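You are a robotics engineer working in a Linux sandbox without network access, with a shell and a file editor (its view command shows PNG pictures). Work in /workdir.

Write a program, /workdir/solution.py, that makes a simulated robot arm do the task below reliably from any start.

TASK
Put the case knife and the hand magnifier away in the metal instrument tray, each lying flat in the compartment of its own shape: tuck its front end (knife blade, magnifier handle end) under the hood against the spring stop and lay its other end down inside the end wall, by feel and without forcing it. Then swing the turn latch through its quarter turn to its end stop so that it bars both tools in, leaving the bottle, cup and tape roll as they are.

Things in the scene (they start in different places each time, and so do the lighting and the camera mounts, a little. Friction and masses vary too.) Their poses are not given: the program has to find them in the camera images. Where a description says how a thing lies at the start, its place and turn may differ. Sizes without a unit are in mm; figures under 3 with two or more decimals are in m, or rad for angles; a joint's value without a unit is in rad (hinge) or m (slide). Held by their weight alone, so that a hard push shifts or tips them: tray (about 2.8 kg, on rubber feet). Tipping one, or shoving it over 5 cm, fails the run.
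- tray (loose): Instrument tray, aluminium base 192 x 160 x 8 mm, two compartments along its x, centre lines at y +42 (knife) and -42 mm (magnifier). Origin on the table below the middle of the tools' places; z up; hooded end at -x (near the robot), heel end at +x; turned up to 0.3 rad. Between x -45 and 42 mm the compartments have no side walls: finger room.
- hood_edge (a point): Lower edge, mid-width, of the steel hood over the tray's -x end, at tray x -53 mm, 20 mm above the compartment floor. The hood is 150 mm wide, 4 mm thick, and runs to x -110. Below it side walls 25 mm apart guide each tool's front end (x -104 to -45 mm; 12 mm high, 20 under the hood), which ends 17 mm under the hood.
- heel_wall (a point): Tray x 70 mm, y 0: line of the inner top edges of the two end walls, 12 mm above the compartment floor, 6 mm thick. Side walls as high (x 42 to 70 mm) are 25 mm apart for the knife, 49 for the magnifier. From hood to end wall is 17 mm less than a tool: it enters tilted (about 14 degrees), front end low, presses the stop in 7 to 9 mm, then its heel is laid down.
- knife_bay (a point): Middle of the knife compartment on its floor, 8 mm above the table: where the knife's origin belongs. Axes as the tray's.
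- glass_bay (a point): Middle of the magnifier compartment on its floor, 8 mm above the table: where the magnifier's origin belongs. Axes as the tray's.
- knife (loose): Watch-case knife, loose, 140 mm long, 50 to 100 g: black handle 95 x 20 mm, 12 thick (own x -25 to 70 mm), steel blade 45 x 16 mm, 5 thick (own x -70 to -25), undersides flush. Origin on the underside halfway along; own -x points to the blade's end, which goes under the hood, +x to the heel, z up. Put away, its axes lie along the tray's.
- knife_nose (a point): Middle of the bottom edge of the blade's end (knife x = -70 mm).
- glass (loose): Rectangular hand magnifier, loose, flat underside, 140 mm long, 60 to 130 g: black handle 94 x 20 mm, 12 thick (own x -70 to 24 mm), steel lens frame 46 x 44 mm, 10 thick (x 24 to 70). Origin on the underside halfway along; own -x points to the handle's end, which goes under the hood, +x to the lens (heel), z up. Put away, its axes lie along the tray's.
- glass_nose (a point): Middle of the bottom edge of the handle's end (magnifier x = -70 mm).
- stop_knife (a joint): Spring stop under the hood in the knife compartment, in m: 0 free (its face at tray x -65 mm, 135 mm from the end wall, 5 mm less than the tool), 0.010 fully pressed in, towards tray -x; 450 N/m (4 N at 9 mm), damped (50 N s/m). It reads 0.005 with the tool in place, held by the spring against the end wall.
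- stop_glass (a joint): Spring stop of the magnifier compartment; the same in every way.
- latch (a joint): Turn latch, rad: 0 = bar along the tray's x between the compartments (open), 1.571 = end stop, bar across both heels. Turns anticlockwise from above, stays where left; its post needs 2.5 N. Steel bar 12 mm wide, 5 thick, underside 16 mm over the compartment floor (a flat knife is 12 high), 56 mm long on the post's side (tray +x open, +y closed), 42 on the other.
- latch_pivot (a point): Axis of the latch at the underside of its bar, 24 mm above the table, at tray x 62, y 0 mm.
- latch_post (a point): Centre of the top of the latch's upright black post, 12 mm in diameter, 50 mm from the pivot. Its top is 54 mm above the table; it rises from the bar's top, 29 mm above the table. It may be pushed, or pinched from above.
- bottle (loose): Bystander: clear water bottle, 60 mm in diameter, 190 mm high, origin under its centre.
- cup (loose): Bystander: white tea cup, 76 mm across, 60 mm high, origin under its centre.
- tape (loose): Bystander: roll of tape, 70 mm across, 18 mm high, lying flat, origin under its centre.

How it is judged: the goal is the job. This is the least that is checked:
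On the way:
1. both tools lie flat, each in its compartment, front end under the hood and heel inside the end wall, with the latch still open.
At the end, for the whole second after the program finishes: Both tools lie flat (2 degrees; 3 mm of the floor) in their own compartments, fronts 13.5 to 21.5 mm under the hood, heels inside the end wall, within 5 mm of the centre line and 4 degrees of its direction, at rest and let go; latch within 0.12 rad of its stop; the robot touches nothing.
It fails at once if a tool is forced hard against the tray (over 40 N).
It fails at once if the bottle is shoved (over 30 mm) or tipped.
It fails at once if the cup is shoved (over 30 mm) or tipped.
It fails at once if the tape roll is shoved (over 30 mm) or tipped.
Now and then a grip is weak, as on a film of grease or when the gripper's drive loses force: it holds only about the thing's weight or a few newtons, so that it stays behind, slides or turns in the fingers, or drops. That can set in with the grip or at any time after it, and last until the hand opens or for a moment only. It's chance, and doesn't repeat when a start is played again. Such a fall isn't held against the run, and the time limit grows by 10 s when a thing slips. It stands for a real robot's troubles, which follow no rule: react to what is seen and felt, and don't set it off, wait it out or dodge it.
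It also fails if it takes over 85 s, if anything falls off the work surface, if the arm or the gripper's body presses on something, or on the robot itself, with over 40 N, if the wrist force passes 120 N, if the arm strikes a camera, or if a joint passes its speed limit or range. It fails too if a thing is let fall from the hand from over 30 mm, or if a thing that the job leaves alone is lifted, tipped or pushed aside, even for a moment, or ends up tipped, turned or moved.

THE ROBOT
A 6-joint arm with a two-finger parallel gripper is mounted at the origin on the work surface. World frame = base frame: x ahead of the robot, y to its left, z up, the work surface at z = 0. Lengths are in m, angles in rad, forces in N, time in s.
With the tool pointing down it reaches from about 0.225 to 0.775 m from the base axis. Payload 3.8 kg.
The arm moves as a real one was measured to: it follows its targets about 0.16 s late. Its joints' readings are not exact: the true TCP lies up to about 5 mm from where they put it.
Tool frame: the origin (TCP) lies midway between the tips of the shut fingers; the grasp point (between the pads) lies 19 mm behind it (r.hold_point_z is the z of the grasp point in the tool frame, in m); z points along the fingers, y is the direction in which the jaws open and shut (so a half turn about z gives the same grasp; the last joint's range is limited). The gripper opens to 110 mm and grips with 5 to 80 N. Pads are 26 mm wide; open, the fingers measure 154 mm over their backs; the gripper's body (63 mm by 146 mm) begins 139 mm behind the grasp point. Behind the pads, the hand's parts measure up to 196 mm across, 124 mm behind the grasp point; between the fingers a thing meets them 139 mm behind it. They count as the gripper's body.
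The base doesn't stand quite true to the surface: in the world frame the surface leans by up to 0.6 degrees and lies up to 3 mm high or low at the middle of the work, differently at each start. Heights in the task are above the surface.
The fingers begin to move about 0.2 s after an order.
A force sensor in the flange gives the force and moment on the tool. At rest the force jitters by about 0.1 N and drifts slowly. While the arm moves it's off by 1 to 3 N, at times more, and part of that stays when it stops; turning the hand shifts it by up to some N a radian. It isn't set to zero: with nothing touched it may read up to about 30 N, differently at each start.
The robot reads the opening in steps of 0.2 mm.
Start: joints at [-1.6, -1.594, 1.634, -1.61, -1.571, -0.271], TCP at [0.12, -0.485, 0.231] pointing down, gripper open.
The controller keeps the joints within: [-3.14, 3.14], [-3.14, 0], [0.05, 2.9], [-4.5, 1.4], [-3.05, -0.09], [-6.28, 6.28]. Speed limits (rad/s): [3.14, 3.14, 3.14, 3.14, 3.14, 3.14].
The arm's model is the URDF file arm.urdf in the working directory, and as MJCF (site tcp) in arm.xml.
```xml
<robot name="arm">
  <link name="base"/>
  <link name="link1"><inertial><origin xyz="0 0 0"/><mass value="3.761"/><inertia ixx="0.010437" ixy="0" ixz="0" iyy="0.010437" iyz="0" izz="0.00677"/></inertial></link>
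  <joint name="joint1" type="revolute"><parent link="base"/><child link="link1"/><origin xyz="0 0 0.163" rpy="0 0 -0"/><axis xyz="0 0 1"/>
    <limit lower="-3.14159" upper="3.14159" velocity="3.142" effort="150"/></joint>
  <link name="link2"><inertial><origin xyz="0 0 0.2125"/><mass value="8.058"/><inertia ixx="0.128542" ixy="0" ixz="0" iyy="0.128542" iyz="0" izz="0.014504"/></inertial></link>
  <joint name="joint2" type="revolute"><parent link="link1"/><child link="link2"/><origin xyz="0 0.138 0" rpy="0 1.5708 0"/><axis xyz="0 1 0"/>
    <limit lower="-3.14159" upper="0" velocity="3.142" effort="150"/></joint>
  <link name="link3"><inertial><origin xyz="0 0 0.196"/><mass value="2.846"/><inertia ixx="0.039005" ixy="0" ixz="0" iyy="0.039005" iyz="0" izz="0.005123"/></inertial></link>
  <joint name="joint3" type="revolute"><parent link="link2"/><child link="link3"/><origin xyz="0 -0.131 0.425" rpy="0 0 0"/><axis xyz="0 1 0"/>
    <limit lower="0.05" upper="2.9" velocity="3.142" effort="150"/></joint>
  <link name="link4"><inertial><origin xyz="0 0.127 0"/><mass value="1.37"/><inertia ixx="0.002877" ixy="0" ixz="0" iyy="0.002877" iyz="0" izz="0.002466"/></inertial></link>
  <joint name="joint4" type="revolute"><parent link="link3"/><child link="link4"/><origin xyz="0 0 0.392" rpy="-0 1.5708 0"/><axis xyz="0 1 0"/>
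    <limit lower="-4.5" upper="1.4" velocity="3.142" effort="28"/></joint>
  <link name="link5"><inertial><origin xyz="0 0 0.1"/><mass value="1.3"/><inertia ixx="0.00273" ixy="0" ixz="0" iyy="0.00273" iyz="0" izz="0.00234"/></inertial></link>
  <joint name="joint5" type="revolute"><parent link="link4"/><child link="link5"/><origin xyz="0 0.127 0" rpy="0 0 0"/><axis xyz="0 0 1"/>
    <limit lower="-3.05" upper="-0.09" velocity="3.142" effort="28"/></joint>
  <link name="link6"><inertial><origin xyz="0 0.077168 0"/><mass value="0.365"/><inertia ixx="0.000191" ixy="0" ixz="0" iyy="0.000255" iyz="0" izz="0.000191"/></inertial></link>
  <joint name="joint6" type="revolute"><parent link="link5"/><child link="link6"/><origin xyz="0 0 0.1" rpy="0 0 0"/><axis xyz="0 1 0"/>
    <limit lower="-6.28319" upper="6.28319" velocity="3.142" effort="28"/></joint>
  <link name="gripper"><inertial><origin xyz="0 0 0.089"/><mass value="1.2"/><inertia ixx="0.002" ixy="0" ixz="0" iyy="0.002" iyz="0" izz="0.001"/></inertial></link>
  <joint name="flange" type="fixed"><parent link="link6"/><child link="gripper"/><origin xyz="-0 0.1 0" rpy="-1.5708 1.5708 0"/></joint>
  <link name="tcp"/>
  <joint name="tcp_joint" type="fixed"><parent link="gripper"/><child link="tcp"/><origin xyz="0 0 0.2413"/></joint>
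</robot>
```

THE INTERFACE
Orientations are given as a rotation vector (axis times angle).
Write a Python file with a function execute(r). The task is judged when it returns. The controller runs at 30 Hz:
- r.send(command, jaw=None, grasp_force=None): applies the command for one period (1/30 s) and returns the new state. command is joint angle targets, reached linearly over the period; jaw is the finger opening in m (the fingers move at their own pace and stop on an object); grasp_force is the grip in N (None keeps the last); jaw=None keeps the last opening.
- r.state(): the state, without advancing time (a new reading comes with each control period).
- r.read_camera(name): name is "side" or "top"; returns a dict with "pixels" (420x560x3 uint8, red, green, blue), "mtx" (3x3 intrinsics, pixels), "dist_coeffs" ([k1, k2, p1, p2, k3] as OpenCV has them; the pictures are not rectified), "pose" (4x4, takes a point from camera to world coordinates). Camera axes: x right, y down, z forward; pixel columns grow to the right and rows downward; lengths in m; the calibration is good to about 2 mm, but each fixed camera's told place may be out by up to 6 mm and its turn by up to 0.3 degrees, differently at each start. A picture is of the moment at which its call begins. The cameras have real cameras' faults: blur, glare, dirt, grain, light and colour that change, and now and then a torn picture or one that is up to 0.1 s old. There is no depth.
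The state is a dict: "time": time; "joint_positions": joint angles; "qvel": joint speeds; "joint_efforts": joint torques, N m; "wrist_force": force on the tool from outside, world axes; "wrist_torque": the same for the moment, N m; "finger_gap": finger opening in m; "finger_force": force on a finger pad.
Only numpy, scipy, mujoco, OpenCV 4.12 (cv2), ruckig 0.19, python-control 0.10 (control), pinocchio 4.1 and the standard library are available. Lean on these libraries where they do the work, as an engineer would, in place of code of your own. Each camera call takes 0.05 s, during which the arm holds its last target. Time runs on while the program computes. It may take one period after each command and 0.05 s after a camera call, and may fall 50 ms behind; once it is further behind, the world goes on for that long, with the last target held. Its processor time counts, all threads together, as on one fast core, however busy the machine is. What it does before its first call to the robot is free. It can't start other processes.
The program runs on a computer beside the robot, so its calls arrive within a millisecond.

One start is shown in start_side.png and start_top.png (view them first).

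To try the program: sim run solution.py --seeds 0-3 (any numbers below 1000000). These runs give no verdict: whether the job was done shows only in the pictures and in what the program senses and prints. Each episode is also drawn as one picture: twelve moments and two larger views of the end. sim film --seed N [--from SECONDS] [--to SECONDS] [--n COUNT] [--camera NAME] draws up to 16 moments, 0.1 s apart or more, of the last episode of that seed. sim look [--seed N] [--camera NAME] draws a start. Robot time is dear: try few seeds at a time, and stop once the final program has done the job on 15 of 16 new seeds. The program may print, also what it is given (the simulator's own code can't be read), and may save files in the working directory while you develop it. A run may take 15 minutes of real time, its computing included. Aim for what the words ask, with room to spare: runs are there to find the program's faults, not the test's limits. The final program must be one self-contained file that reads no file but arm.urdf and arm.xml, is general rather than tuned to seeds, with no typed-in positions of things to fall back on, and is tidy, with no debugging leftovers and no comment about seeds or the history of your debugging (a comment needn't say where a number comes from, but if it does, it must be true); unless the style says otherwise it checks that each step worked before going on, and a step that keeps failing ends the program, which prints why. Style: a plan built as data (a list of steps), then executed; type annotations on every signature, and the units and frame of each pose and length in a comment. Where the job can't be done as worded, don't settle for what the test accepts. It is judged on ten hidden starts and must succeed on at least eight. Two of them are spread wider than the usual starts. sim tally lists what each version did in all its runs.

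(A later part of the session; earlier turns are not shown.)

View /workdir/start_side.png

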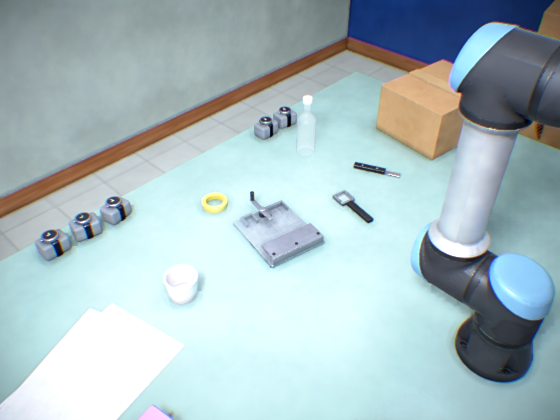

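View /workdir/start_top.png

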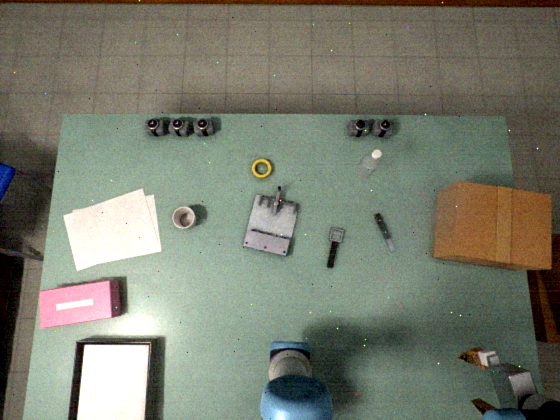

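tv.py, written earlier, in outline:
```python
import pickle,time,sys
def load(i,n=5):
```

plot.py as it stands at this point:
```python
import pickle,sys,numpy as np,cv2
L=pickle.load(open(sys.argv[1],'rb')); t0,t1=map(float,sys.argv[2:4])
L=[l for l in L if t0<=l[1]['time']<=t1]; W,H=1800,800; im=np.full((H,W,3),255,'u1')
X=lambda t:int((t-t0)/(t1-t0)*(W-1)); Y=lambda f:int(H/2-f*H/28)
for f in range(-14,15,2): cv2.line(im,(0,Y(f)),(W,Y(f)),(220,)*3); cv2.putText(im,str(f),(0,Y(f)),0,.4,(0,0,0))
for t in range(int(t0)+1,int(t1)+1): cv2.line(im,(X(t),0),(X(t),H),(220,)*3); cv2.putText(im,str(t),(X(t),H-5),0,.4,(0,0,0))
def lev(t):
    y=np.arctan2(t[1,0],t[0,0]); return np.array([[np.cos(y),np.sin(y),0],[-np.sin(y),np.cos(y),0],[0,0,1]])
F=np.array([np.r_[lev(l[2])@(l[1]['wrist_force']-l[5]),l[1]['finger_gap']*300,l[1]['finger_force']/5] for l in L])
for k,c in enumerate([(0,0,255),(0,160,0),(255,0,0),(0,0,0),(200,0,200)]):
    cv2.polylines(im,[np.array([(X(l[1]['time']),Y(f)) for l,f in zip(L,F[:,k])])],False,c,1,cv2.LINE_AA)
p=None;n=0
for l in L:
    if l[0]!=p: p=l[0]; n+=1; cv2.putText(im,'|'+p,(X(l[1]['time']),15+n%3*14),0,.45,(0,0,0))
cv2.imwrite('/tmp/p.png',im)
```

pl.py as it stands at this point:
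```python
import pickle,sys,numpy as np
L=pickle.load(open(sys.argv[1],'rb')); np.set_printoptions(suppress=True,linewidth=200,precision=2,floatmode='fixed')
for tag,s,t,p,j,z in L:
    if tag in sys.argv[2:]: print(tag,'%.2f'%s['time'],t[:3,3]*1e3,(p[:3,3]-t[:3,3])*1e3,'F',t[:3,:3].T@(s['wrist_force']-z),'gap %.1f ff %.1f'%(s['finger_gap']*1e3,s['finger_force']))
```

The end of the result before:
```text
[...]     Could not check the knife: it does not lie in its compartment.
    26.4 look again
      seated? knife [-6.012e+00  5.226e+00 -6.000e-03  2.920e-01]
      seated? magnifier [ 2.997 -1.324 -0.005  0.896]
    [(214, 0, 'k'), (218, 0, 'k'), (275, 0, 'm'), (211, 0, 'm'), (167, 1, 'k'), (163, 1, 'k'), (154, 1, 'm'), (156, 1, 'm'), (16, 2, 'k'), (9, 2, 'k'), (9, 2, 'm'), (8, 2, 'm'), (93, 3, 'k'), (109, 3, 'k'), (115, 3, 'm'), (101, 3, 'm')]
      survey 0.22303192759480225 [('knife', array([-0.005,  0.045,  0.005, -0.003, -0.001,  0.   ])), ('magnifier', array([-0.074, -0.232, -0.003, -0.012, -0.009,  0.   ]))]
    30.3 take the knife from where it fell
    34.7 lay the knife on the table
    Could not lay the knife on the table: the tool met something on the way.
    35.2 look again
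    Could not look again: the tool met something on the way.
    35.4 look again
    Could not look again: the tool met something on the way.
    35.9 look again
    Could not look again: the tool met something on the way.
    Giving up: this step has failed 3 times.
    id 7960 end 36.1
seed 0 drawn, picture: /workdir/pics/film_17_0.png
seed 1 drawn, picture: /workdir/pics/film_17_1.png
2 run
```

```bash
cd /workdir; cat > ov.py <<'E'
from tv import *
def views(k):
    out=[]
    for tag,cam,shots,tray,sh in pickle.load(open(f'data/pic{k}.pkl','rb')):
        s=shots[0]; out.append((tag,cam,View(np.median([x['pixels'] for x in shots],0).astype('f4'),np.array(s['mtx']),np.array(s['dist_coeffs']),frame(*sh.get(cam,()))@np.array(s['pose'])),tray))
    return out
def crop(v,tray,scene,k=6):
    c=v.project(tray[:3,3]).astype(int)-(65,62); im=cv2.resize(v.image[c[1]:c[1]+110,c[0]:c[0]+130,::-1].astype('u1'),None,fx=k,fy=k,interpolation=cv2.INTER_CUBIC)
    for th in scene:
        for b in corners(*th):
            p=(v.project(b)-c+.5)*k-.5; cv2.polylines(im,[np.rint(p[BOX_FACES[5]]).astype('i4')],True,(0,0,255),1)
    return im
if __name__=='__main__':
    T=[]
    for a in sys.argv[1:]:
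        k,i=a.split(':'); tag,cam,v,tray=views(k)[int(i)]; print(tag,cam)
        T.append(crop(v,tray,[(TRAY_BOXES[[0,1,2,3,4,5,6,13,14,15,16]],tray)]+[(t.boxes,tray@t.bay) for t in TOOLS]))
    T+=[T[0]*0]*(len(T)%2); cv2.imwrite('/tmp/a.png',np.vstack([np.hstack(T[i:i+2]) for i in range(0,len(T),2)]))
E
python3 ov.py 7960:3 7960:4 85235:3 85235:4; python3 plot.py data/log7960.pkl 12 36
```

View /tmp/a.png

View /tmp/p.png

```text
look again top
look again side
check the magnifier side
check the tray side
```

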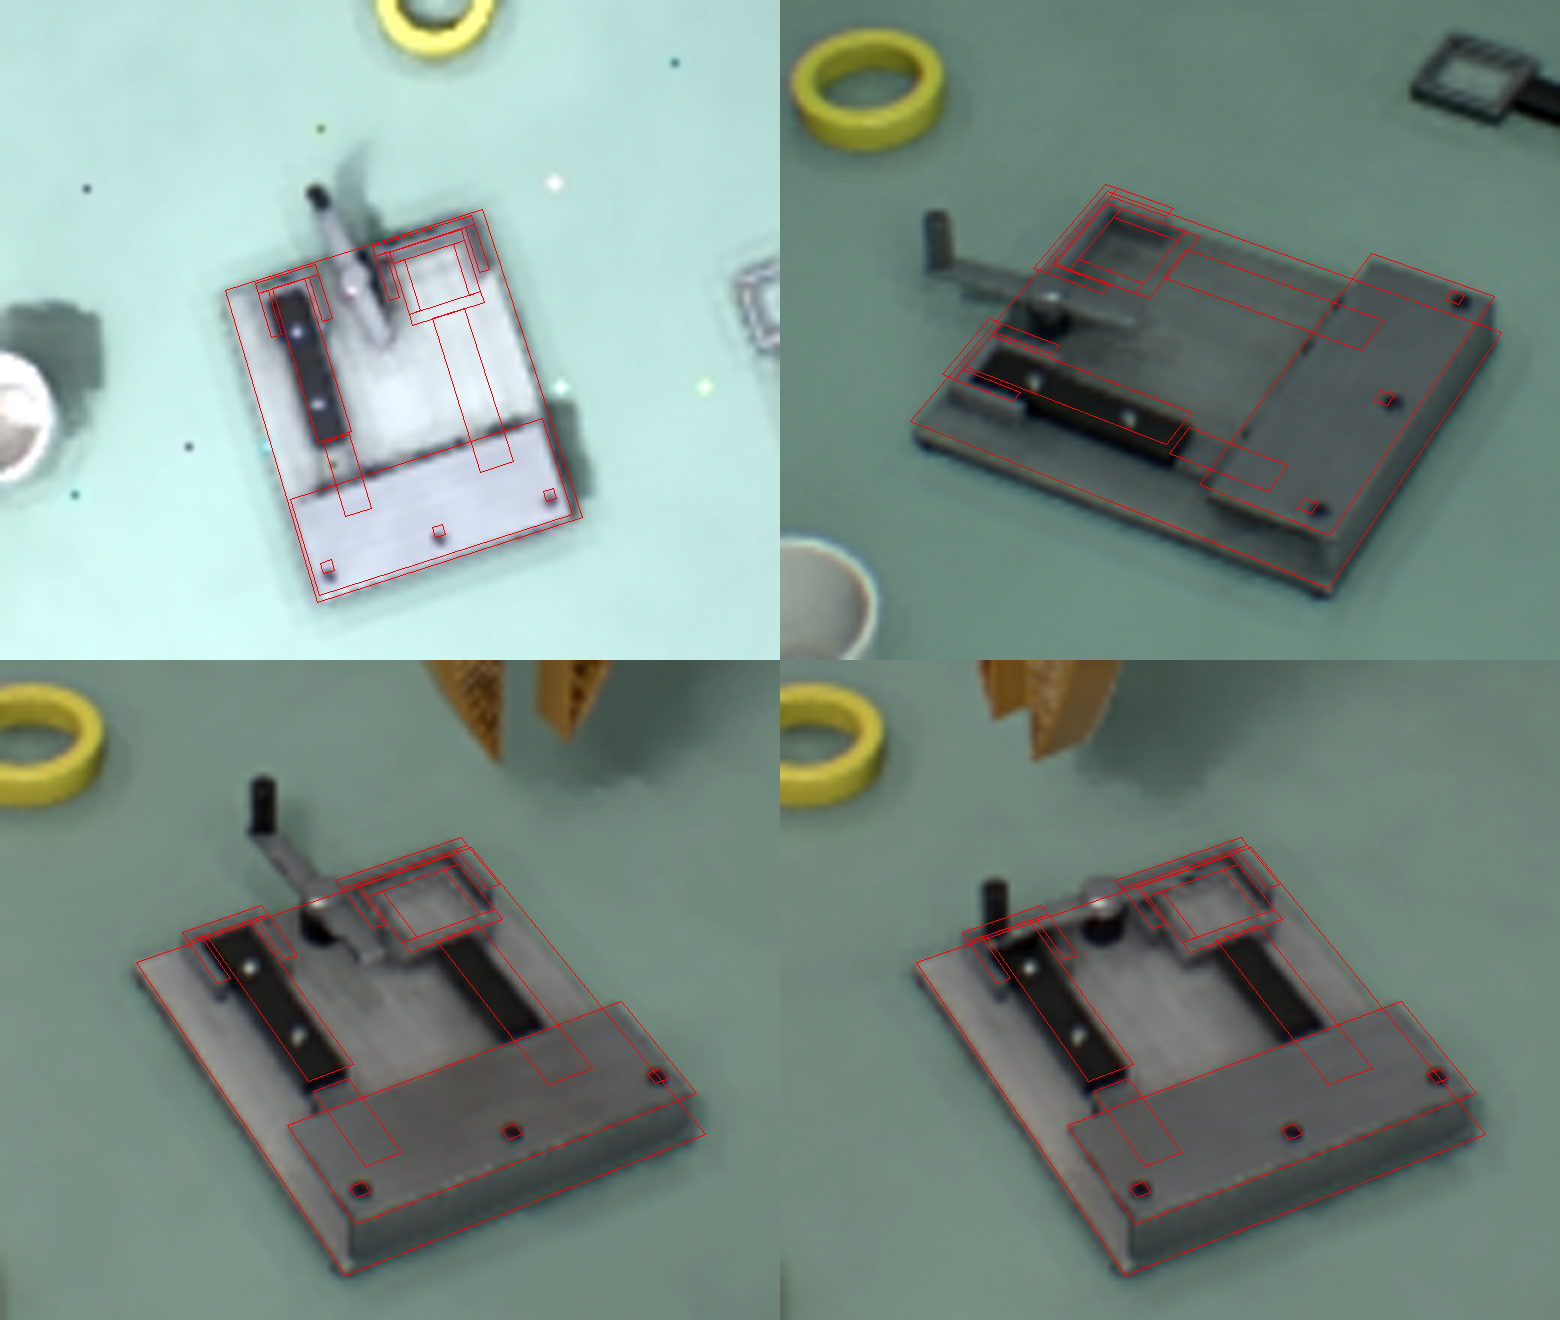

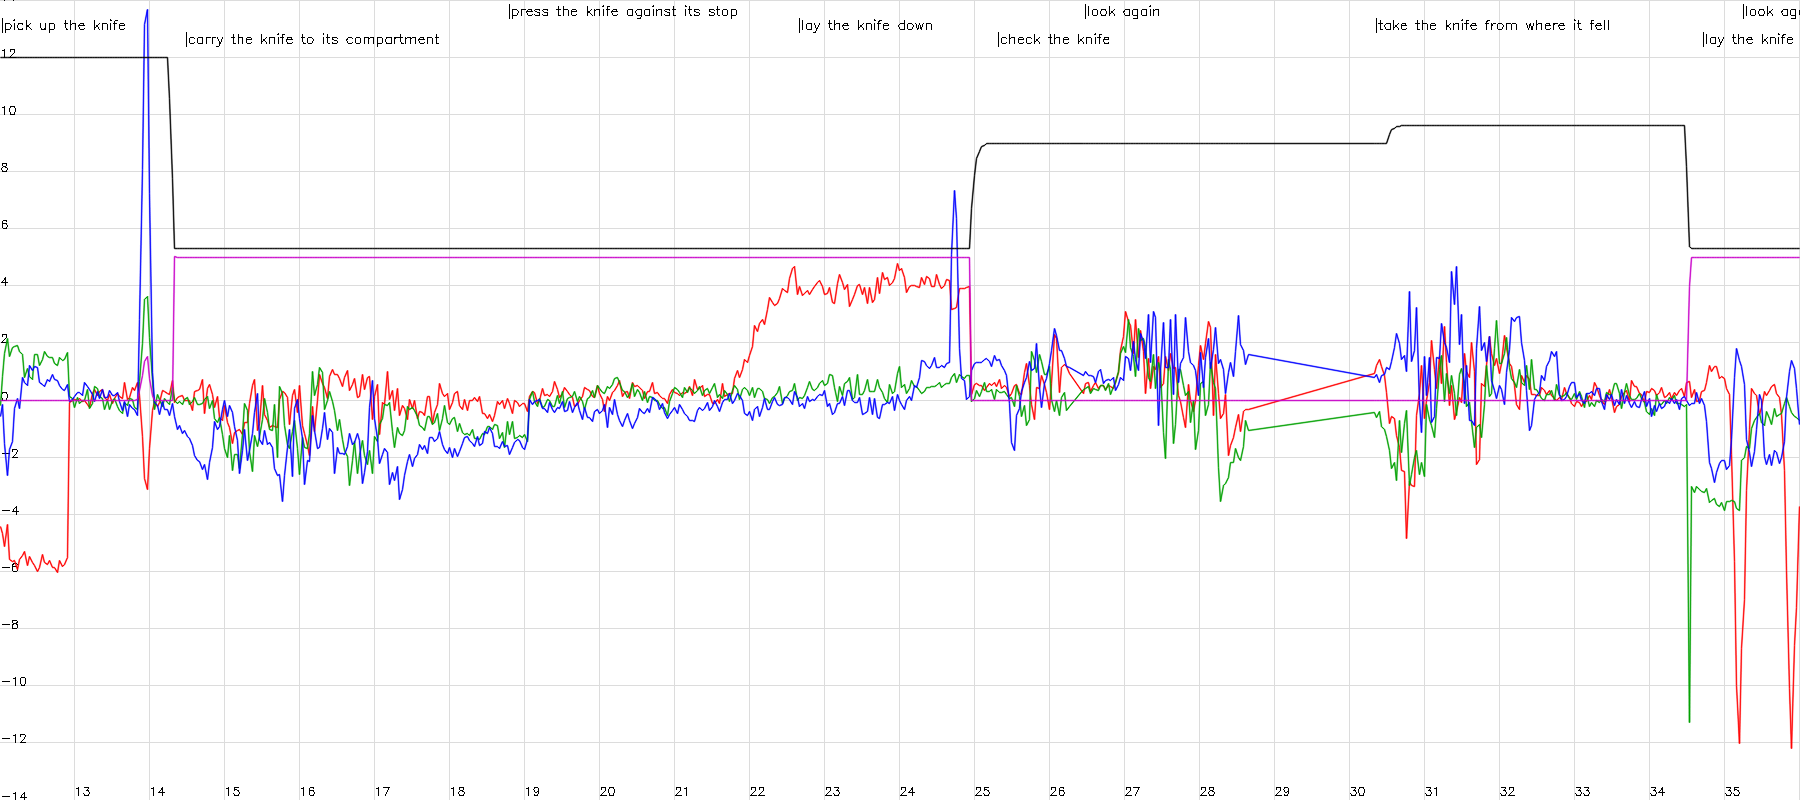

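```bash
cd /workdir; python3 pl.py data/log7960.pkl "feel the tray" | awk '($4>6.2 && $4<7.0) || $4>8.5' | cut -c15-; python3 pl.py data/log85235.pkl "feel the tray" | awk '$4>8.6' | cut -c15-
```

```text
6.23 [602.88 145.87  28.14] [-0.01  0.07  0.02] F [-0.40 -1.30 -0.55] gap 15.4 ff 5.0
6.27 [602.89 145.86  28.14] [-0.01  0.04  0.02] F [-0.70 -0.77 -0.26] gap 15.4 ff 5.0
6.30 [602.89 145.85  28.14] [0.00 0.03 0.02] F [-0.49 -0.67 -0.29] gap 15.4 ff 5.0
6.33 [602.89 145.85  28.14] [-0.00  0.01  0.01] F [-0.72  0.10 -0.24] gap 15.4 ff 5.0
6.37 [602.89 145.85  28.14] [ 0.01 -0.01  0.01] F [-0.82 -0.31 -0.32] gap 15.4 ff 5.0
6.40 [602.89 145.85  28.14] [ 0.01 -0.02  0.01] F [-0.68 -0.11 -0.02] gap 15.4 ff 5.0
6.43 [602.89 145.85  28.14] [ 0.01 -0.02  0.01] F [-0.29  0.34  0.08] gap 15.4 ff 5.0
6.47 [602.89 145.85  28.14] [ 0.01 -0.02  0.01] F [-0.57  0.25 -0.19] gap 15.4 ff 5.0
6.50 [602.89 145.85  28.14] [ 0.01 -0.03  0.01] F [-0.67  0.09 -0.06] gap 15.4 ff 5.0
6.53 [602.89 145.85  28.14] [ 0.01 -0.01  0.01] F [-0.66  0.52 -0.34] gap 20.2 ff 0.0
6.57 [602.89 145.85  28.14] [-0.01  0.01  0.00] F [-0.43  0.51 -0.27] gap 29.0 ff 0.0
6.60 [602.89 145.85  28.14] [0.00 0.01 0.01] F [-0.34  0.52 -0.31] gap 34.5 ff 0.0
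6.63 [602.89 145.85  28.24] [ 0.00  0.01 -0.10] F [-0.47  0.52 -0.28] gap 37.3 ff 0.0
6.67 [602.89 145.85  28.97] [-0.00  0.01 -0.82] F [-0.67  0.32  0.14] gap 38.6 ff 0.0
6.70 [602.89 145.85  30.93] [-0.02  0.01 -2.74] F [-0.76  0.18 -0.37] gap 39.3 ff 0.0
6.73 [602.89 145.85  34.43] [-0.09  0.00 -6.04] F [-0.82  0.07 -0.51] gap 39.6 ff 0.0
6.77 [602.89 145.85  39.37] [ -0.15  -0.01 -10.36] F [-0.50  0.01 -0.95] gap 39.8 ff 0.0
6.80 [602.89 145.85  45.23] [ -0.24  -0.01 -14.92] F [-0.46  0.68 -2.73] gap 40.0 ff 0.0
6.83 [602.89 145.85  51.38] [ -0.31  -0.02 -18.87] F [-0.33  0.58 -3.27] gap 40.0 ff 0.0
6.87 [602.89 145.85  57.21] [ -0.32  -0.02 -21.51] F [ 0.77  0.48 -2.02] gap 40.0 ff 0.0
6.90 [602.89 145.85  62.08] [ -0.27  -0.02 -22.34] F [-0.12 -0.07 -2.04] gap 40.0 ff 0.0
6.93 [602.89 145.85  65.50] [ -0.15  -0.01 -21.09] F [-1.28  0.68 -0.99] gap 40.0 ff 0.0
6.97 [602.99 145.95  67.37] [ -0.10  -0.11 -18.11] F [-0.85  0.89  0.59] gap 40.0 ff 0.0
8.53 [651.08 159.18  41.14] [-0.07 -0.02  0.29] F [-0.01  0.42  0.34] gap 40.0 ff 0.0
8.57 [651.08 159.18  41.14] [-0.05 -0.02  0.19] F [0.07 0.51 0.17] gap 40.0 ff 0.0
8.60 [651.08 159.18  41.14] [-0.03 -0.01  0.12] F [0.33 0.37 0.14] gap 40.0 ff 0.0
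8.63 [651.08 159.18  41.14] [-0.03 -0.01  0.07] F [0.14 0.47 0.47] gap 40.0 ff 0.0
8.67 [651.08 159.18  41.14] [-0.01 -0.01  0.05] F [0.25 0.48 0.36] gap 40.0 ff 0.0
8.70 [651.08 159.18  41.14] [-0.01 -0.00  0.04] F [0.17 0.43 0.37] gap 40.0 ff 0.0
8.73 [651.08 159.18  41.14] [-0.01 -0.00  0.02] F [-0.01  0.18  0.19] gap 35.2 ff 0.0
8.77 [651.08 159.18  41.14] [-0.00 -0.00  0.01] F [-0.24  0.22  0.46] gap 25.8 ff 0.0
8.80 [651.08 159.18  41.14] [0.42 0.11 0.15] F [ -0.39 -11.65  -0.86] gap 18.1 ff 4.8
8.83 [651.08 159.18  41.14] [0.97 0.26 0.43] F [ 0.03 -9.13 -2.62] gap 15.9 ff 4.9
8.87 [651.08 159.18  41.14] [1.06 0.29 0.45] F [ 0.16 -9.21 -2.83] gap 14.2 ff 5.0
8.90 [651.08 159.18  41.14] [1.06 0.30 0.42] F [ 0.26 -9.49 -2.50] gap 12.0 ff 5.0
8.93 [651.08 159.18  41.14] [1.03 0.30 0.40] F [ 0.26 -5.49 -2.32] gap 9.9 ff 5.1
8.97 [651.08 159.18  41.14] [0.73 0.22 0.27] F [ 0.03 -5.69 -1.09] gap 10.1 ff 5.0
9.00 [651.08 159.18  41.14] [0.73 0.22 0.29] F [ 0.07 -6.00 -1.05] gap 10.1 ff 5.0
9.03 [651.08 159.18  41.14] [0.73 0.22 0.31] F [-0.12 -6.18 -1.45] gap 10.1 ff 5.0
9.07 [651.08 159.18  41.14] [0.73 0.21 0.31] F [ 0.43 -5.85 -1.47] gap 10.1 ff 5.0
9.10 [651.65 159.34  41.14] [0.16 0.05 0.31] F [ 0.35 -5.87 -1.49] gap 10.1 ff 5.0
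9.13 [651.93 159.42  41.14] [-0.10 -0.01  0.31] F [ 0.30 -5.63 -1.51] gap 10.1 ff 5.0
9.17 [652.08 159.46  41.14] [-0.18 -0.03  0.30] F [ 0.02 -4.76 -1.28] gap 9.9 ff 5.0
9.20 [652.16 159.48  41.14] [-0.16 -0.03  0.27] F [ 0.29 -4.23 -0.88] gap 9.9 ff 5.0
9.23 [652.22 159.50  41.14] [-0.13 -0.02  0.23] F [ 0.35 -3.34 -0.32] gap 9.7 ff 5.0
9.27 [652.27 159.51  41.14] [-0.12 -0.01  0.20] F [ 0.36 -2.47 -0.08] gap 9.7 ff 5.0
9.30 [652.30 159.52  41.14] [-0.10 -0.01  0.16] F [ 0.35 -1.56  0.48] gap 9.7 ff 5.0
9.33 [652.31 159.52  41.14] [-0.06 -0.00  0.14] F [ 0.29 -0.82  0.70] gap 9.7 ff 5.0
9.37 [652.31 159.52  41.14] [-0.04  0.01  0.12] F [ 0.12 -0.42  0.93] gap 9.7 ff 5.0
9.40 [652.31 159.52  41.14] [-0.01  0.02  0.12] F [0.26 0.03 0.81] gap 9.7 ff 5.0
9.43 [652.31 159.52  41.14] [0.00 0.02 0.11] F [0.34 0.11 1.01] gap 9.7 ff 5.0
9.47 [652.31 159.52  41.14] [0.01 0.02 0.10] F [0.31 0.31 1.16] gap 9.7 ff 5.0
9.50 [652.31 159.52  41.14] [0.01 0.02 0.09] F [0.39 0.44 0.99] gap 9.7 ff 5.0
9.53 [652.31 159.52  41.14] [0.02 0.02 0.09] F [0.20 0.75 1.04] gap 9.7 ff 5.0
9.57 [652.31 159.52  41.14] [0.02 0.02 0.09] F [0.02 0.59 1.20] gap 9.7 ff 5.0
9.60 [652.31 159.52  41.14] [0.02 0.02 0.09] F [0.21 0.48 1.25] gap 9.7 ff 5.0
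9.63 [652.31 159.52  41.14] [0.02 0.02 0.07] F [ 0.14  0.18 -0.05] gap 14.5 ff 0.0
9.67 [652.31 159.52  41.14] [0.00 0.00 0.04] F [0.10 0.34 0.06] gap 23.9 ff 0.0
9.70 [652.31 159.52  41.14] [-0.01  0.00  0.01] F [0.08 0.45 0.26] gap 32.0 ff 0.0
8.63 [621.04  61.07  43.68] [-0.05  0.01  0.20] F [-0.29 -0.17 -0.15] gap 40.0 ff 0.0
8.67 [621.04  61.07  43.68] [-0.03  0.01  0.13] F [-0.39 -0.02  0.08] gap 40.0 ff 0.0
8.70 [621.04  61.07  43.68] [-0.02  0.00  0.08] F [-0.07 -0.10  0.21] gap 40.0 ff 0.0
8.73 [621.04  61.07  43.68] [-0.02  0.00  0.05] F [-0.02 -0.24  0.35] gap 40.0 ff 0.0
8.77 [621.04  61.07  43.68] [-0.01  0.00  0.03] F [-0.07 -0.06  0.14] gap 40.0 ff 0.0
8.80 [621.04  61.07  43.68] [-0.01  0.00  0.02] F [-0.16 -0.08  0.33] gap 35.2 ff 0.0
8.83 [621.04  61.07  43.68] [-0.01  0.00  0.01] F [-0.19  0.08  0.30] gap 25.8 ff 0.0
8.87 [621.04  61.07  43.68] [-0.00  0.00  0.01] F [ 0.02 -0.10 -0.81] gap 14.3 ff 1.4
8.90 [621.04  61.07  43.68] [ 0.75 -0.26  0.32] F [  0.10 -10.23  -2.89] gap 11.2 ff 5.0
8.93 [621.04  61.07  43.68] [ 1.08 -0.39  0.46] F [ 0.34 -9.52 -3.33] gap 10.6 ff 5.1
8.97 [621.04  61.07  43.68] [ 1.09 -0.41  0.44] F [ 0.29 -9.30 -3.03] gap 10.6 ff 5.0
9.00 [621.04  61.07  43.68] [ 1.09 -0.41  0.43] F [ 0.50 -9.41 -3.01] gap 10.6 ff 5.0
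9.03 [621.04  61.07  43.68] [ 1.09 -0.41  0.42] F [ 0.55 -9.53 -2.79] gap 10.6 ff 5.0
9.07 [621.92  60.80  43.68] [ 0.21 -0.14  0.42] F [ 0.45 -9.44 -3.15] gap 10.6 ff 5.0
9.10 [622.36  60.67  43.68] [-0.19 -0.02  0.41] F [ 0.64 -8.84 -2.90] gap 10.4 ff 5.0
9.13 [622.58  60.60  43.68] [-0.28  0.01  0.40] F [ 0.44 -8.14 -2.57] gap 10.3 ff 5.0
9.17 [622.73  60.55  43.68] [-0.27  0.02  0.36] F [ 0.34 -6.87 -2.21] gap 10.1 ff 5.0
9.20 [622.83  60.52  43.68] [-0.23  0.01  0.31] F [ 0.10 -5.52 -1.70] gap 10.1 ff 5.0
9.23 [622.92  60.50  43.68] [-0.19  0.00  0.26] F [ 0.12 -4.04 -0.97] gap 9.9 ff 5.0
9.27 [622.97  60.48  43.68] [-0.14 -0.01  0.21] F [ 0.13 -3.43 -0.20] gap 9.7 ff 5.0
9.30 [623.02  60.46  43.68] [-0.13 -0.01  0.17] F [-0.20 -2.19  0.12] gap 9.7 ff 5.0
9.33 [623.04  60.46  43.68] [-0.09 -0.02  0.15] F [-0.05 -1.38  0.47] gap 9.7 ff 5.0
9.37 [623.04  60.46  43.68] [-0.06 -0.02  0.13] F [-0.25 -1.05  0.65] gap 9.7 ff 5.0
9.40 [623.05  60.45  43.68] [-0.05 -0.02  0.11] F [-0.36 -0.52  0.96] gap 9.7 ff 5.0
9.43 [623.05  60.45  43.68] [-0.03 -0.02  0.10] F [-0.48 -0.20  1.17] gap 9.7 ff 5.0
9.47 [623.05  60.45  43.68] [-0.02 -0.03  0.09] F [-0.52  0.13  1.26] gap 9.7 ff 5.0
9.50 [623.05  60.45  43.68] [-0.01 -0.03  0.08] F [-0.51  0.53  1.01] gap 9.7 ff 5.0
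9.53 [623.05  60.45  43.68] [-0.00 -0.03  0.08] F [-0.49  0.17  0.97] gap 9.7 ff 5.0
9.57 [623.05  60.45  43.68] [ 0.01 -0.02  0.08] F [-0.44  0.45  1.45] gap 9.7 ff 5.0
9.60 [623.05  60.45  43.68] [ 0.01 -0.03  0.07] F [-0.49  0.47  1.38] gap 9.7 ff 5.0
9.63 [623.05  60.45  43.68] [ 0.01 -0.01  0.06] F [-0.05  0.00  0.15] gap 14.5 ff 0.0
9.67 [623.05  60.45  43.68] [-0.00 -0.01  0.03] F [-0.50  0.39  0.16] gap 23.9 ff 0.0
9.70 [623.05  60.45  43.68] [-0.00 -0.01  0.01] F [-0.35  0.16  0.32] gap 32.0 ff 0.0
```

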